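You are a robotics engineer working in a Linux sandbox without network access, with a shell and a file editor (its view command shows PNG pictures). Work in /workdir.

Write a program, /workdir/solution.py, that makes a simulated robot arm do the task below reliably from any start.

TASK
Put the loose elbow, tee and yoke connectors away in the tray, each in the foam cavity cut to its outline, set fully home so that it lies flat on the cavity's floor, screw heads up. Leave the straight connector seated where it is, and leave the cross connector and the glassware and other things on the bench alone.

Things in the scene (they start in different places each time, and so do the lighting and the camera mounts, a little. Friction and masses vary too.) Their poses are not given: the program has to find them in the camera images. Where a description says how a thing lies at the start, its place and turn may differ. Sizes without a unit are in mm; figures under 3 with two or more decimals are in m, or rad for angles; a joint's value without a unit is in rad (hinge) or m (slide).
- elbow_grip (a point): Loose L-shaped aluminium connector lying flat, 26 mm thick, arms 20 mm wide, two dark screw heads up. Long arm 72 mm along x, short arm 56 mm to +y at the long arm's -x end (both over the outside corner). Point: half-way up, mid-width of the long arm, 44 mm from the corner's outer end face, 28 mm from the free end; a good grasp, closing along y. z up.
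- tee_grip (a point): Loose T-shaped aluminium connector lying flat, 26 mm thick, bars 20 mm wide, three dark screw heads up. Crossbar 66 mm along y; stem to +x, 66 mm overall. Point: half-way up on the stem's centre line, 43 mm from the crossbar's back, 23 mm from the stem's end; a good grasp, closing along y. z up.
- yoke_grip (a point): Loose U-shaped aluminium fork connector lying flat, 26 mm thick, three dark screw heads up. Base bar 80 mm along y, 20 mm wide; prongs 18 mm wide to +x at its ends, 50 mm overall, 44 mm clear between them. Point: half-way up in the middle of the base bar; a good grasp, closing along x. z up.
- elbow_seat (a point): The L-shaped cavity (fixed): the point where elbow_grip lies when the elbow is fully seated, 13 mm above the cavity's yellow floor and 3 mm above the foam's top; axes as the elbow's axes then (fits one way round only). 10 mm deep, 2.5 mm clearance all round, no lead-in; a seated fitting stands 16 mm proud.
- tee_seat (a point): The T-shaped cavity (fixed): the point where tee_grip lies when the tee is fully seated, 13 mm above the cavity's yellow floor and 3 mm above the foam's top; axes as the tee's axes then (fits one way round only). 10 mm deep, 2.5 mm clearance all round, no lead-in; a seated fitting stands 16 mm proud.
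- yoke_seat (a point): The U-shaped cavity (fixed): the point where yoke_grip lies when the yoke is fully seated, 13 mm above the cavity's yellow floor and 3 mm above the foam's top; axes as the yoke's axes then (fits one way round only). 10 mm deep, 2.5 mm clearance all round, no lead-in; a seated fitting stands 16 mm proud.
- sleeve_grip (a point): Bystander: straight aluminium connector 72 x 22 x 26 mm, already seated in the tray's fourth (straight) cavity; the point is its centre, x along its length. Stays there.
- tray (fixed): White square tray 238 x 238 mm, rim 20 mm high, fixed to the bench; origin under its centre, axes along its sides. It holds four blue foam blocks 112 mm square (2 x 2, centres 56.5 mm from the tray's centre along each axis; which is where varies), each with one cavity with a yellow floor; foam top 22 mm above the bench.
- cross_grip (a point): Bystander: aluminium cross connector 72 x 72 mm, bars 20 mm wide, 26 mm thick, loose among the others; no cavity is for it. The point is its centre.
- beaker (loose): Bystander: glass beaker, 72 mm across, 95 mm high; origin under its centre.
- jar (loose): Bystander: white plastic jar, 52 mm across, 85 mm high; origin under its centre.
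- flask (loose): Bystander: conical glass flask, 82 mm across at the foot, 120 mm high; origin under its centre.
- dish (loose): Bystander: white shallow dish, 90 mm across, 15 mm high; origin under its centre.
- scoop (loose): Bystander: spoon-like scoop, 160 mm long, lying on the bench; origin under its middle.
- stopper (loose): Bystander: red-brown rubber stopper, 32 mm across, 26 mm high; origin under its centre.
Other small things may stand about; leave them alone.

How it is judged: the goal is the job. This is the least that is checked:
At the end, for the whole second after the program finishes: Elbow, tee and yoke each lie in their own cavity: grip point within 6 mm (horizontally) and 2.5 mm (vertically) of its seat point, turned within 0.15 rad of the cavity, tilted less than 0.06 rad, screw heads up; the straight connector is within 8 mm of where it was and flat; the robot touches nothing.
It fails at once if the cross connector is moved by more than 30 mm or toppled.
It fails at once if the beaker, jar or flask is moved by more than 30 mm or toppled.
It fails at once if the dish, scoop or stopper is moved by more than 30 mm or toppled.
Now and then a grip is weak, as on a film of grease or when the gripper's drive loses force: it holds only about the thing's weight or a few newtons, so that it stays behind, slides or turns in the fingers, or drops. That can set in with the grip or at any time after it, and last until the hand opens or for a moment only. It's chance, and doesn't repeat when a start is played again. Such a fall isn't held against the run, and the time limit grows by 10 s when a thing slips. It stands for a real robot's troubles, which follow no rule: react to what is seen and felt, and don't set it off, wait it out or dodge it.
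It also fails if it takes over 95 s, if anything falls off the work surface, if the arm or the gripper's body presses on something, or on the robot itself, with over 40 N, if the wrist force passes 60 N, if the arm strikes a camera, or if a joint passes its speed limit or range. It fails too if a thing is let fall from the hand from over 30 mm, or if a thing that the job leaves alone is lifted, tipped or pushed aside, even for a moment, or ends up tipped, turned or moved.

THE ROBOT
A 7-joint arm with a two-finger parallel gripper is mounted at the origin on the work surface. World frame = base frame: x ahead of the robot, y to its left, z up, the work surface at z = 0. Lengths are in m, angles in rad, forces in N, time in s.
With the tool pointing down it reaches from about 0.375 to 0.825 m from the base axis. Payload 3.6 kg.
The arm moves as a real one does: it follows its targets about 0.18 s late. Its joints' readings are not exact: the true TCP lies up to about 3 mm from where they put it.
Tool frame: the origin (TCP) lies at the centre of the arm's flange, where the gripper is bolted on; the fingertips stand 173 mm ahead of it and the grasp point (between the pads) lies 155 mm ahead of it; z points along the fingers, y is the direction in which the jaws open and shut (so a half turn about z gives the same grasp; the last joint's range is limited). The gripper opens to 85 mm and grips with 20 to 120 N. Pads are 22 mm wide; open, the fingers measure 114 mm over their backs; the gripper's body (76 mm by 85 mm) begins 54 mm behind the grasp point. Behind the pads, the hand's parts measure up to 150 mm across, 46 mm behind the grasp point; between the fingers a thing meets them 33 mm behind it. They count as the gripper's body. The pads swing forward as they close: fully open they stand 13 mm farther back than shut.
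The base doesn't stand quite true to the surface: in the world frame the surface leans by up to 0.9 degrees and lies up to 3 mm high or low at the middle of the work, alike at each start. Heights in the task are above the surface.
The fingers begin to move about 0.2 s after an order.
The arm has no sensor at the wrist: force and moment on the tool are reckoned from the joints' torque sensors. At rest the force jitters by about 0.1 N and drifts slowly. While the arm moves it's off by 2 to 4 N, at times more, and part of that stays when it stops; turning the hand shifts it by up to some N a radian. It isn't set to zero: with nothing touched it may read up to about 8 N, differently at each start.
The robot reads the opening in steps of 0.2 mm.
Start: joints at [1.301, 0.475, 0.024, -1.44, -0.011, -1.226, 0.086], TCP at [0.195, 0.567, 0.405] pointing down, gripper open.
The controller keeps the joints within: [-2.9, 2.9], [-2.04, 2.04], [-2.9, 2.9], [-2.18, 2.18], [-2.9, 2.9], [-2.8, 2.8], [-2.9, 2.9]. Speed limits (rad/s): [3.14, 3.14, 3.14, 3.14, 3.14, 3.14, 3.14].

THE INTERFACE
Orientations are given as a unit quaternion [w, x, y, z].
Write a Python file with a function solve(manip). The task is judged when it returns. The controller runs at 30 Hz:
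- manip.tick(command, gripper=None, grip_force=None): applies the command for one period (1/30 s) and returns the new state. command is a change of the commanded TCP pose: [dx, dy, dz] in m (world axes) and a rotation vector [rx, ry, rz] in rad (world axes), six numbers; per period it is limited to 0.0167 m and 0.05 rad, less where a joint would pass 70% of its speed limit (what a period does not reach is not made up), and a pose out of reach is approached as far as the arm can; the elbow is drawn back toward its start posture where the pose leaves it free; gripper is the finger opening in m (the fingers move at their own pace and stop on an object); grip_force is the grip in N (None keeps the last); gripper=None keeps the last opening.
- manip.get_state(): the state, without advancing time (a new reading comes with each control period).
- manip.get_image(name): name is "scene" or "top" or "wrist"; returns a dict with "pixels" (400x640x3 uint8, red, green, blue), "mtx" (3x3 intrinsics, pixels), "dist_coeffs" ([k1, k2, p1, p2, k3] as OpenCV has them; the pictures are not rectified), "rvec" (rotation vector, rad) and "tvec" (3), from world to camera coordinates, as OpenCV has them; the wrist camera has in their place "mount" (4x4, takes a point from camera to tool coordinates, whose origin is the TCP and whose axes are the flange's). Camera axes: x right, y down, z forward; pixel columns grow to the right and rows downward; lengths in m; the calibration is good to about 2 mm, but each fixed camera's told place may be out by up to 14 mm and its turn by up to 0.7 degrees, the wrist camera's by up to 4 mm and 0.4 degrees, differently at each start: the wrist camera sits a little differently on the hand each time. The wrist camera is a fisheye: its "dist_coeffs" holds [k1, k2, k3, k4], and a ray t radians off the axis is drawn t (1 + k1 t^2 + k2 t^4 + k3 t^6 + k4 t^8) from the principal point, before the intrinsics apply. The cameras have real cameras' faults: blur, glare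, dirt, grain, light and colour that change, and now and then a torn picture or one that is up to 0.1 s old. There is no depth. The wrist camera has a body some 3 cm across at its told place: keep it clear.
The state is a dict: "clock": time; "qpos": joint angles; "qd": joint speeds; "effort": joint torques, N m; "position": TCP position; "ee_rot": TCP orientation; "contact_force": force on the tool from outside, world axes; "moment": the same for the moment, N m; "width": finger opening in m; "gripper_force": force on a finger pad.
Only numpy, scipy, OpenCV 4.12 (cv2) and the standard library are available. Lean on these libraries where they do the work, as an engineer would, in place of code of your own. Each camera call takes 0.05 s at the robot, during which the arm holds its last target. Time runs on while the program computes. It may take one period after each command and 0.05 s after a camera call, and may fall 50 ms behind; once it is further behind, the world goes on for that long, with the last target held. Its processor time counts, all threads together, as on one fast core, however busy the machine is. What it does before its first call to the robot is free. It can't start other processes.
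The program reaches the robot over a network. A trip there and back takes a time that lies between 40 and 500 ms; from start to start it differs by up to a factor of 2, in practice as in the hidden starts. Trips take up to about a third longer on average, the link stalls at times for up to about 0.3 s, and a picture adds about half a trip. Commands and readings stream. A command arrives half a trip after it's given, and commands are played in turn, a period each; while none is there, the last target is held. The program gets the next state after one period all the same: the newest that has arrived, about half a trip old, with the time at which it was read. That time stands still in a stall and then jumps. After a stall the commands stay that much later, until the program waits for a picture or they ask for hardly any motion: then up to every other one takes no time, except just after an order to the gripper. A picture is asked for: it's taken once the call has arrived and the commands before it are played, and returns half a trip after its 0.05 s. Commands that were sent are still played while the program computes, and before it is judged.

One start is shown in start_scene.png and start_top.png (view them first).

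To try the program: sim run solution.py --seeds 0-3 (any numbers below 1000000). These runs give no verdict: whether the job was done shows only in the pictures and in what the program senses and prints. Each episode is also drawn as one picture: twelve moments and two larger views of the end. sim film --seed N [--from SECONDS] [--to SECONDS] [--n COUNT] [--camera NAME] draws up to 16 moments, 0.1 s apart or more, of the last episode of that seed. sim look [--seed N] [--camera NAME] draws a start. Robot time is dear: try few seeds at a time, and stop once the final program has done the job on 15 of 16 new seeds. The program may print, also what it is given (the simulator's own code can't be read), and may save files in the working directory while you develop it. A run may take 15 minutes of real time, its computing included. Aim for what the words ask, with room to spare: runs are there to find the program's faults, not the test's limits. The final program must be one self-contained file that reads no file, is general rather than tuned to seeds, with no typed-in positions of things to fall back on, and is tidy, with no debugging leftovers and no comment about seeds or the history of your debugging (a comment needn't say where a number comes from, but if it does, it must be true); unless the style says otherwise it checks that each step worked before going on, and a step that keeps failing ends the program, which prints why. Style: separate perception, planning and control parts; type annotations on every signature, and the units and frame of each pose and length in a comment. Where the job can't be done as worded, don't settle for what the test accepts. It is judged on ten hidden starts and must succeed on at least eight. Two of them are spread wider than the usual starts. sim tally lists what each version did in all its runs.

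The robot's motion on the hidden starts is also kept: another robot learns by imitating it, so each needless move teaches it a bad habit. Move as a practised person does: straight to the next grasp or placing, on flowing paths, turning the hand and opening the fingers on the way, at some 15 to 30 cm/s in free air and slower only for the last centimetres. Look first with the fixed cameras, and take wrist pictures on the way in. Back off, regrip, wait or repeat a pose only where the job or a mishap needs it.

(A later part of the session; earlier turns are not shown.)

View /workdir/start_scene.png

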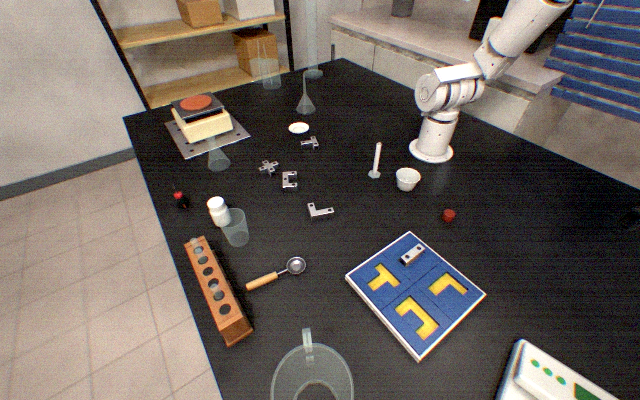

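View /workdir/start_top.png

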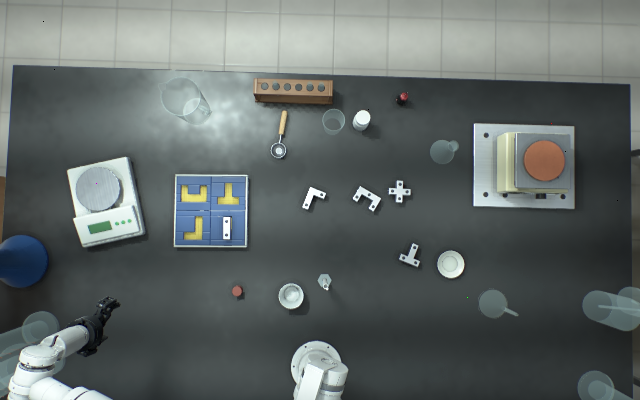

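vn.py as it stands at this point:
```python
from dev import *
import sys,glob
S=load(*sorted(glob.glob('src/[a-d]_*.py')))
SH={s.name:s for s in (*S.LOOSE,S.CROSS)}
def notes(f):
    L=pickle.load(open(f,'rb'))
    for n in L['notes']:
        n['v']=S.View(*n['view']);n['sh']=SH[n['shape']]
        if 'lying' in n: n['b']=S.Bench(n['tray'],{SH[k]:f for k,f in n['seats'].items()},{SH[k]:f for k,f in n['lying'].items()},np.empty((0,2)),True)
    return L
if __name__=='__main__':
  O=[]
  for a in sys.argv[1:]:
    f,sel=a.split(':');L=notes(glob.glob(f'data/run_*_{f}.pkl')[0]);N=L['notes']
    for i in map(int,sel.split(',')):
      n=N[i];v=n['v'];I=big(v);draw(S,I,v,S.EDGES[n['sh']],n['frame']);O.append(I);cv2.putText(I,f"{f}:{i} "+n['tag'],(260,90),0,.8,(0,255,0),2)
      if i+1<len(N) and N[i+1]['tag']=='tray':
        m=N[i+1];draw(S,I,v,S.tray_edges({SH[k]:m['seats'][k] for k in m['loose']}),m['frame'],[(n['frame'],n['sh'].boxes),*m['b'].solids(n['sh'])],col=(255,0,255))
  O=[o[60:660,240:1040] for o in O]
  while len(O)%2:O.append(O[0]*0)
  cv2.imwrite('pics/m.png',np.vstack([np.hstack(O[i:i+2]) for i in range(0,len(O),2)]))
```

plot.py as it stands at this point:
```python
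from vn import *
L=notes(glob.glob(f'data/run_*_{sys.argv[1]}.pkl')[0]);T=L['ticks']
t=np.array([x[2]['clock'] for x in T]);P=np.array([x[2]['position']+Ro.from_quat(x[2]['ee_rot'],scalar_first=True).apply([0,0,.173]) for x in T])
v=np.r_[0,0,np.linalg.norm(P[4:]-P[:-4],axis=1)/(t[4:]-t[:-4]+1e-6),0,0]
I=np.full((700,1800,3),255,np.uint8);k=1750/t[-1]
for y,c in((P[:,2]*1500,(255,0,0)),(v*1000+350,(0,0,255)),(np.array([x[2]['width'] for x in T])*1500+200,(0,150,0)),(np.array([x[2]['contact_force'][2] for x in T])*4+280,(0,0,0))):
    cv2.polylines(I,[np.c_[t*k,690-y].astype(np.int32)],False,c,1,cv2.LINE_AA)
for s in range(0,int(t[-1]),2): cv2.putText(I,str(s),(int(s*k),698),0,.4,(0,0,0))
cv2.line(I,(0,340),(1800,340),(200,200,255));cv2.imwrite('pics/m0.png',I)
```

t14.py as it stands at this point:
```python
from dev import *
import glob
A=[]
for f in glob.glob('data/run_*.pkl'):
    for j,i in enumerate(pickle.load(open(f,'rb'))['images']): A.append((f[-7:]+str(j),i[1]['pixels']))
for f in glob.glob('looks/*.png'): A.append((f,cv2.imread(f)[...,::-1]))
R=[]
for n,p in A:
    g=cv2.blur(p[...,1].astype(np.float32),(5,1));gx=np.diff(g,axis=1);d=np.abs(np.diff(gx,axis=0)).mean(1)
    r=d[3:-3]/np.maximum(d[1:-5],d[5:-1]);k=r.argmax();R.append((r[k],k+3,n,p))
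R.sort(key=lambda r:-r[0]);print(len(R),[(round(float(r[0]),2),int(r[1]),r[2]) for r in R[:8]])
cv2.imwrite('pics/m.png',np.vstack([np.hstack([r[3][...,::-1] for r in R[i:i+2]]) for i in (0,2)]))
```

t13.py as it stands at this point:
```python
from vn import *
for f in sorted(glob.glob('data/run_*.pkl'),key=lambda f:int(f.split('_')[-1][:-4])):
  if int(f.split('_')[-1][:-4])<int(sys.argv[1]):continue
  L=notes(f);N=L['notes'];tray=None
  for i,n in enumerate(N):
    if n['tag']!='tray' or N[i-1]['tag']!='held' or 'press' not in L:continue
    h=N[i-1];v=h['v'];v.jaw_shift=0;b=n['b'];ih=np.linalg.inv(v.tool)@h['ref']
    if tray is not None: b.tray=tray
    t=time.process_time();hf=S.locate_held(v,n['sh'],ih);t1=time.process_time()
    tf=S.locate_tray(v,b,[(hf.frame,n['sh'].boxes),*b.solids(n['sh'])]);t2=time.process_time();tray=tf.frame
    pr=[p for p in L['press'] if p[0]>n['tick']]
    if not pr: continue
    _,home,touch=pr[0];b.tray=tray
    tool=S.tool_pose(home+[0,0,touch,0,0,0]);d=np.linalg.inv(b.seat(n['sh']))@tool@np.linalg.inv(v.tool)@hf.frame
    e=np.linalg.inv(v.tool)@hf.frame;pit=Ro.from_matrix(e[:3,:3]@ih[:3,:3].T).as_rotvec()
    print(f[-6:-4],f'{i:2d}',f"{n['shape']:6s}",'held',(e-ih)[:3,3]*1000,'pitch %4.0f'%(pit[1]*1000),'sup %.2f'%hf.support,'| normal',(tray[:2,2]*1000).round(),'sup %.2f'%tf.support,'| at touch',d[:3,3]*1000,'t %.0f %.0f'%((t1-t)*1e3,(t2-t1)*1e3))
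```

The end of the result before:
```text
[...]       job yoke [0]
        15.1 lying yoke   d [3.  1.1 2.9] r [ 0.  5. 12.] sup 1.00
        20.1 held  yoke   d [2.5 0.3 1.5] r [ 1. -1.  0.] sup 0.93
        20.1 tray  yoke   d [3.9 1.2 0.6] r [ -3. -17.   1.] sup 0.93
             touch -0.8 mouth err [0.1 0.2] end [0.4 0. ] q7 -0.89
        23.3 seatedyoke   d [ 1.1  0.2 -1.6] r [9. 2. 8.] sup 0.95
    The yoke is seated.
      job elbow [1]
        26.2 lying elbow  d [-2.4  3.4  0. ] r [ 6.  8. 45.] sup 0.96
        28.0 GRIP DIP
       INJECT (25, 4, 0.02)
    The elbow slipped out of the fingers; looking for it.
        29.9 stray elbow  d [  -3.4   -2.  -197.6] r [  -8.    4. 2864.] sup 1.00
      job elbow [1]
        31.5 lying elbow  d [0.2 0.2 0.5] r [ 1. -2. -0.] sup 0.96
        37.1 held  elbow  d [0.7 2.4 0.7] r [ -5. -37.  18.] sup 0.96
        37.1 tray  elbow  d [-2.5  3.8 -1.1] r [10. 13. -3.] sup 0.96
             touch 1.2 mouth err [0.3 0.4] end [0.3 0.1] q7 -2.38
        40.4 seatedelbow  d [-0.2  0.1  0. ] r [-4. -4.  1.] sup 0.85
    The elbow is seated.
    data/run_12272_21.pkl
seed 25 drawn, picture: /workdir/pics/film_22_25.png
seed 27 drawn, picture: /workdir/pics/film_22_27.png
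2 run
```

```bash
cd /workdir; python3 vn.py 22:1,5,7,11; python3 plot.py 22; sim film --seed 25 --from 40 --to 47.5 --n 12 --camera wrist
```

View /workdir/pics/m.png

View /workdir/pics/m0.png

```text
picture: /workdir/pics/part_2_25.png
```

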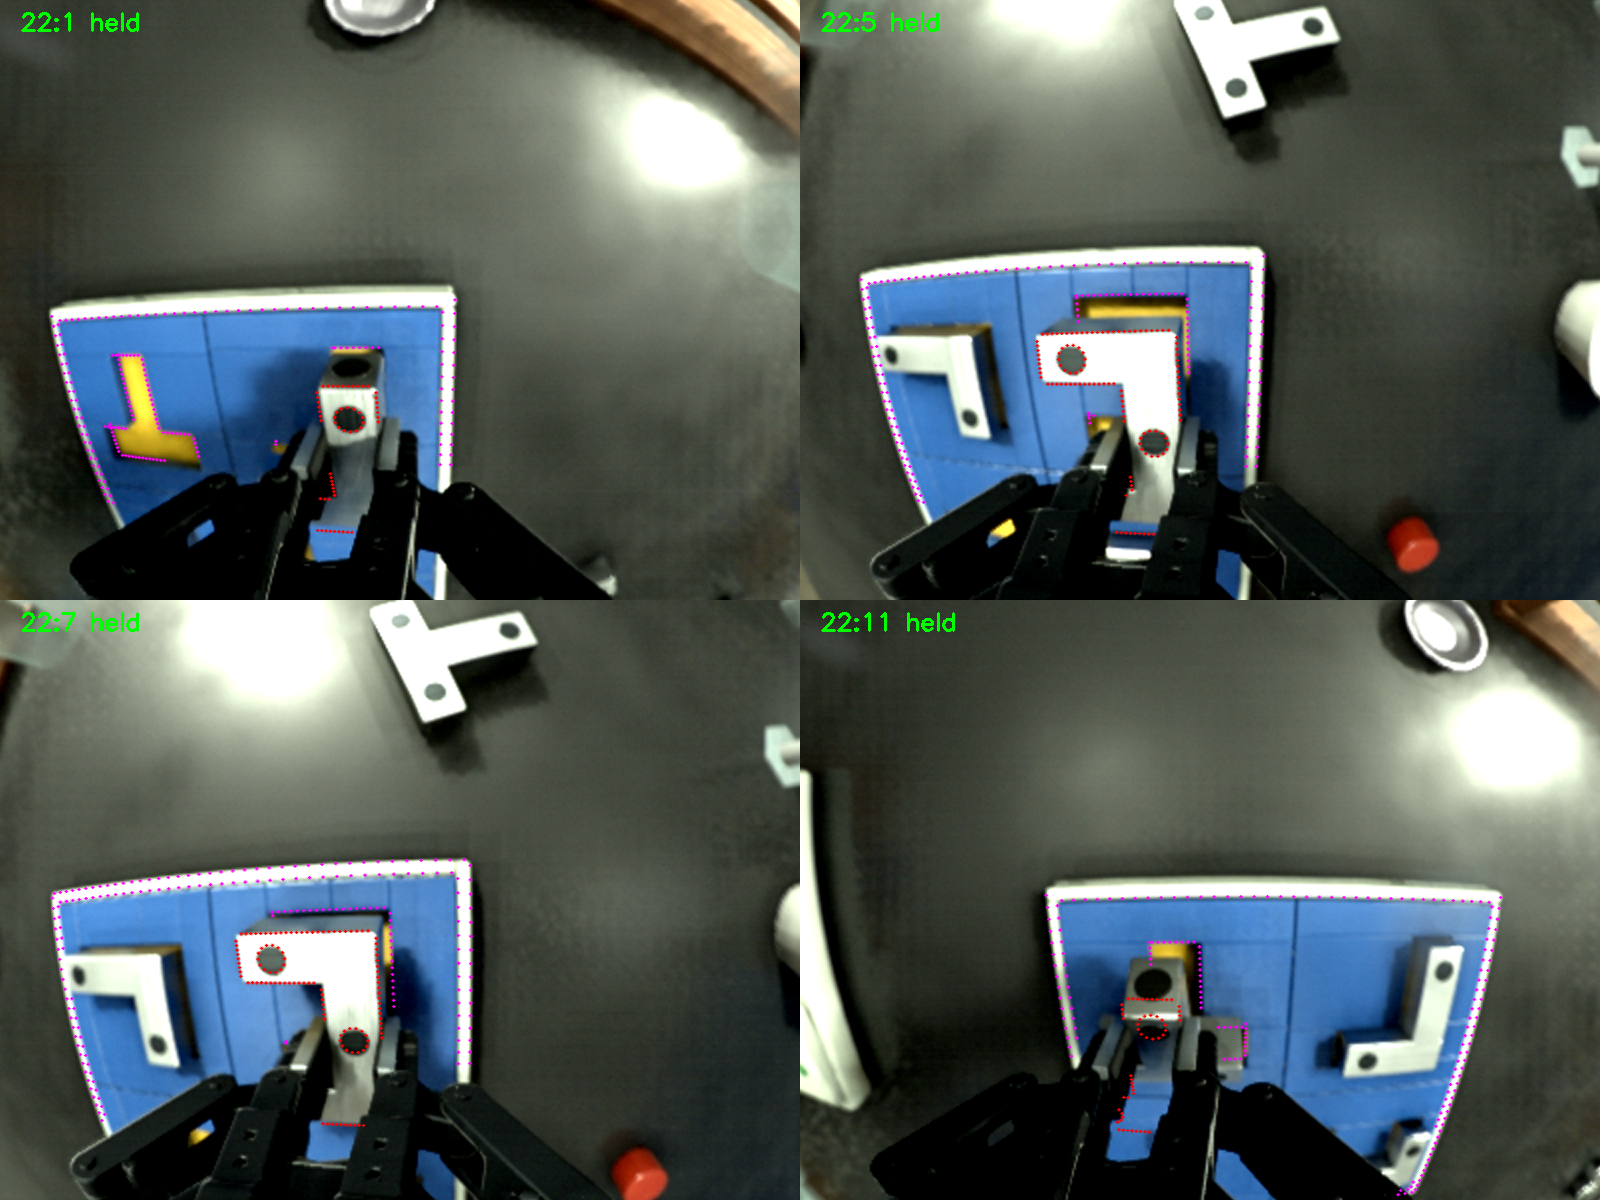

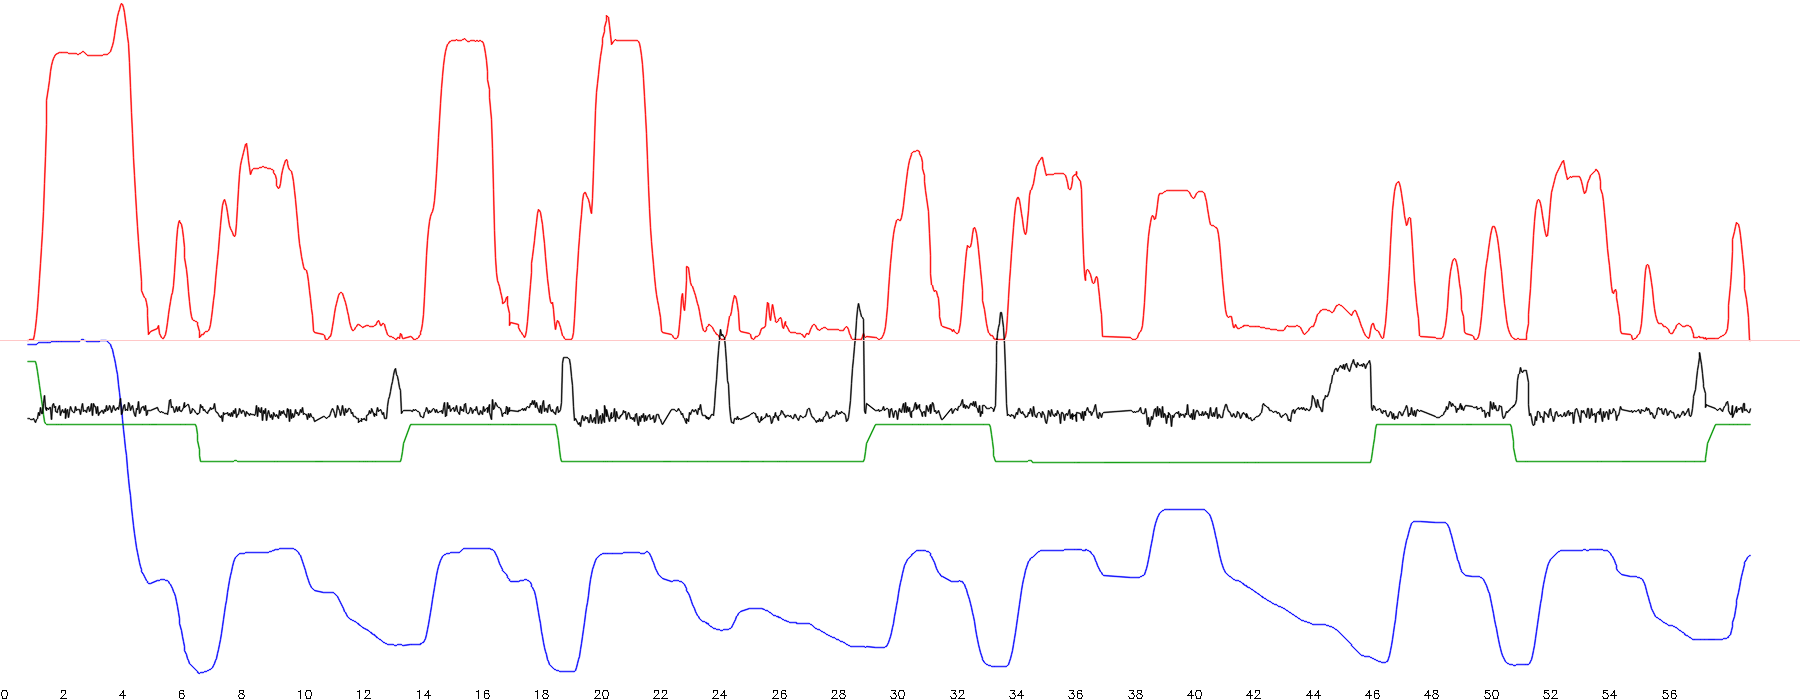

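```bash
cd /workdir; cat > t16.py <<'E'
from vn import *
def cands(v,sh,ih):
    pads=S.pose([0,0,S.TIP_AHEAD-S.PAD_HOLD]);ax=np.abs(ih[:3,:3]).round();out=[]
    for p in (0,-.1,.1,-.2,.2,-.3,.3):
        t=pads@S.offsets([0],[0],[0],[0],[p],[0])[0]@np.linalg.inv(pads)@ih
        sr=np.linalg.inv(t)@S.offsets(S.span(.004,.002),S.span(.006,.002),[0],[0],[0],[0])@t
        sg=np.r_[[.002,.004,.001 if p==0 else .002]@ax,[.008,.025 if p==0 else .05,.02]@ax]
        f=S.fit_edges(v,S.EDGES[sh],v.tool@t,sg,sr);e=np.linalg.inv(v.tool)@f.frame
        out.append((f.support,Ro.from_matrix(e[:3,:3]@ih[:3,:3].T).as_rotvec()[1],(e-ih)[:3,3]))
    return out
for f in sorted(glob.glob('data/run_*.pkl'),key=lambda f:int(f.split('_')[-1][:-4])):
  k=int(f.split('_')[-1][:-4])
  if k<4:continue
  L=notes(f);N=L['notes']
  for i,n in enumerate(N):
    if n['tag']!='held' or N[i-1]['tag']!='lying':continue
    v=n['v'];ih=np.linalg.inv(v.tool)@n['ref'];c=cands(v,n['sh'],ih);b=max(c[1:],key=lambda c:c[0])
    dip=min(t[2]['gripper_force'] for t in L['ticks'][n['tick']-80:n['tick']] if t[2]['width']<.0202)<18
    print(k,i,f"{n['shape']:6s}",'DIP' if dip else '   ','flat %.2f %5.0f'%(c[0][0],c[0][1]*1000),c[0][2]*1000,'  best %.2f %5.0f'%(b[0],b[1]*1000),b[2]*1000,'  <<<' if b[0]>c[0][0]+.04 else '')
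E
OMP_NUM_THREADS=1 python3 t16.py
```

```text
4 1 tee        flat 0.89   -32 [ 1.13 -0.16 -0.2 ]   best 0.98  -211 [-1.87 -0.11 -1.07]   <<<
4 5 elbow  DIP flat 0.88    -6 [ 1.06 -0.29  0.33]   best 0.98   -70 [-0.82 -0.48  1.38]   <<<
4 9 yoke       flat 0.95   -24 [-0.14 -0.28 -0.48]   best 0.95   -20 [ 0.04 -0.2  -0.76] 
5 1 yoke       flat 0.87    -7 [ 0.99  0.4  -0.2 ]   best 0.88   -11 [0.79 0.27 0.02] 
5 5 tee        flat 0.98    -7 [-0.48  0.18 -0.26]   best 1.00   -31 [-1.12  0.1   0.09] 
5 9 elbow      flat 0.91   -13 [ 1.63 -0.08 -0.54]   best 0.94   -26 [ 1.43 -0.12 -0.78] 
6 1 tee        flat 0.98   -15 [-0.23  0.81 -0.07]   best 1.00   -84 [-1.48  0.78 -0.41] 
6 5 yoke       flat 0.97   -35 [1.2  0.64 0.45]   best 0.96   -32 [1.35 0.63 0.17] 
6 9 elbow      flat 0.95   -19 [-1.08  0.04 -0.17]   best 0.93   -17 [-0.85  0.11 -0.58] 
7 1 elbow      flat 0.83   -19 [0.04 0.67 0.3 ]   best 0.87   111 [2.66 0.43 1.93]   <<<
7 5 yoke       flat 0.90    -4 [-0.29  1.19  0.84]   best 0.94   -54 [-1.62  1.17  1.15] 
7 9 tee    DIP flat 0.91  -106 [-0.99  1.3   0.45]   best 0.94  -118 [-1.27  1.18  0.55] 
7 19 tee    DIP flat 0.89  -115 [-0.61  1.51  0.71]   best 0.94  -132 [-1.1   1.29  1.13]   <<<
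7 28 tee        flat 0.99    -4 [-0.4   0.91  0.66]   best 0.99   -12 [-0.73  0.77  1.08] 
8 1 elbow      flat 1.00     7 [-1.78  0.75  0.01]   best 1.00   -20 [-2.58  0.7   0.36] 
8 5 yoke       flat 0.99    17 [ 0.27  0.77 -1.35]   best 0.98    14 [ 0.39  0.88 -1.94] 
8 9 tee        flat 0.91   -11 [-0.14  0.75 -0.06]   best 0.96     4 [ 0.13  1.   -0.32]   <<<
9 1 elbow      flat 0.96   -22 [0.01 0.69 1.64]   best 0.95   -17 [-0.1   0.62  2.22] 
9 5 tee        flat 1.00   -30 [-0.88  0.29 -0.28]   best 0.98   -42 [-1.5   0.11  0.52] 
9 9 yoke       flat 0.94    13 [ 0.04  0.09 -1.33]   best 1.00    -1 [-0.12  0.21 -1.77]   <<<
10 1 elbow      flat 0.83   -17 [ 0.55  1.85 -0.12]   best 0.88   160 [4.04 1.53 0.89]   <<<
10 5 yoke       flat 0.94     5 [ 0.55  0.93 -1.47]   best 0.95    50 [ 1.69  1.12 -1.59] 
10 9 tee        flat 0.93    56 [1.   1.23 0.68]   best 0.97    72 [1.32 1.28 0.47] 
11 3 tee        flat 0.95   -11 [-1.18 -0.53 -0.15]   best 0.96   -24 [-1.92 -0.69  0.75] 
11 7 elbow      flat 0.81    -0 [-0.33 -0.36  0.09]   best 0.81     8 [ 0.08 -0.23 -0.48] 
11 11 yoke       flat 0.92     5 [-0.03 -1.45 -0.9 ]   best 0.95    38 [ 1.03 -1.31 -1.44] 
12 1 elbow      flat 0.82   -20 [-0.41 -0.54 -0.52]   best 0.80   -46 [-1.13 -0.61 -0.03] 
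12 5 tee        flat 0.91     0 [-0.44 -0.37 -0.22]   best 0.97    15 [ 0.47 -0.17 -1.44]   <<<
12 9 yoke       flat 0.99   -10 [-0.37 -0.18  0.68]   best 0.99   -55 [-1.05 -0.26  0.24] 
13 1 elbow      flat 0.86    -5 [ 0.08 -0.29  0.24]   best 0.83   -38 [-1.04 -0.55  1.34] 
13 5 yoke       flat 0.93   -18 [ 0.12 -0.44  0.63]   best 0.95   -18 [ 0.24 -0.35  0.33] 
13 9 tee        flat 0.93    -1 [ 0.63 -0.29 -0.35]   best 0.97    -9 [ 0.4  -0.39 -0.12]   <<<
14 4 yoke       flat 0.99   -20 [0.11 0.2  0.38]   best 0.99   -17 [0.29 0.35 0.09] 
14 10 tee        flat 0.98    -3 [0.75 0.09 0.36]   best 0.98    -1 [0.79 0.07 0.38] 
15 4 elbow      flat 0.96   -26 [-0.79  0.29 -0.23]   best 0.98   -61 [-1.81  0.19  0.34] 
15 10 yoke       flat 1.00   -12 [ 0.26  0.44 -1.01]   best 1.00   -13 [ 0.37  0.44 -1.25] 
16 3 tee        flat 0.98    -1 [-0.25  0.03  0.05]   best 0.98    -4 [-0.33  0.04  0.06] 
16 9 elbow  DIP flat 0.89   -12 [-2.14 -0.01  0.16]   best 0.93     5 [-1.3   0.2  -0.94] 
16 15 yoke       flat 0.83    -4 [ 0.24 -0.26 -0.05]   best 0.84   -70 [-1.12 -0.39 -0.2 ] 
17 1 tee    DIP flat 0.96   -21 [ 0.25  0.15 -1.16]   best 0.96    -9 [ 0.9   0.21 -2.16] 
17 5 yoke   DIP flat 0.88     3 [-0.11  0.66 -0.32]   best 0.89    26 [ 0.75  0.57 -0.87] 
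17 9 elbow  DIP flat 0.62    27 [1.6  1.57 0.08]   best 0.67  -143 [-1.43  2.01 -2.32]   <<<
18 1 elbow  DIP flat 0.89    21 [-1.32 -3.26 -0.  ]   best 0.88    58 [ 0.02 -3.06 -0.99] 
18 5 tee        flat 0.85    35 [ 0.22 -2.88  0.5 ]   best 0.91    54 [ 0.43 -2.81 -0.23]   <<<
18 9 yoke   DIP flat 0.95    25 [-0.33 -3.19 -1.53]   best 0.96   -11 [-0.79 -2.91 -2.17] 
19 1 tee    DIP flat 0.98   -17 [ 1.11 -0.54  0.3 ]   best 0.97  -167 [-2.2  -0.82  0.54] 
19 5 elbow  DIP flat 0.98    -3 [ 0.29 -1.12  0.43]   best 0.93    60 [ 1.35 -1.37  1.75] 
19 9 yoke   DIP flat 0.98     8 [-0.01 -1.02 -1.01]   best 0.98     7 [-0.05 -0.99 -1.07] 
20 1 elbow  DIP flat 0.86     1 [ 1.1  -2.94  0.32]   best 0.88   -50 [-0.19 -2.96  0.53] 
20 5 yoke   DIP flat 0.95   -30 [ 0.86 -2.21 -0.23]   best 0.97  -111 [-0.31 -2.46 -1.46] 
21 1 tee    DIP flat 0.75   -10 [1.03 2.72 0.16]   best 0.90  -157 [-1.46  2.96 -0.87]   <<<
21 5 yoke       flat 0.92     1 [ 0.23  2.48 -1.42]   best 0.94    22 [ 1.1   2.55 -2.31] 
21 11 elbow      flat 0.97   -33 [-0.61  2.45 -0.7 ]   best 0.97   -32 [-0.51  2.49 -0.95] 
22 1 elbow  DIP flat 0.90    34 [-1.14 -2.91  0.3 ]   best 0.92    50 [-1.31 -3.13  1.39] 
22 5 yoke       flat 0.96   -27 [ 0.8  -2.26  0.37]   best 0.98   -23 [ 0.94 -2.19  0.17] 
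22 11 tee    DIP flat 0.44    35 [-3.45 -3.   -0.23]   best 0.45   106 [-1.76 -2.27 -2.01] 
22 19 tee        flat 0.97   -17 [-0.21 -2.4   0.09]   best 0.98   -30 [-1.08 -2.65  1.33]
```

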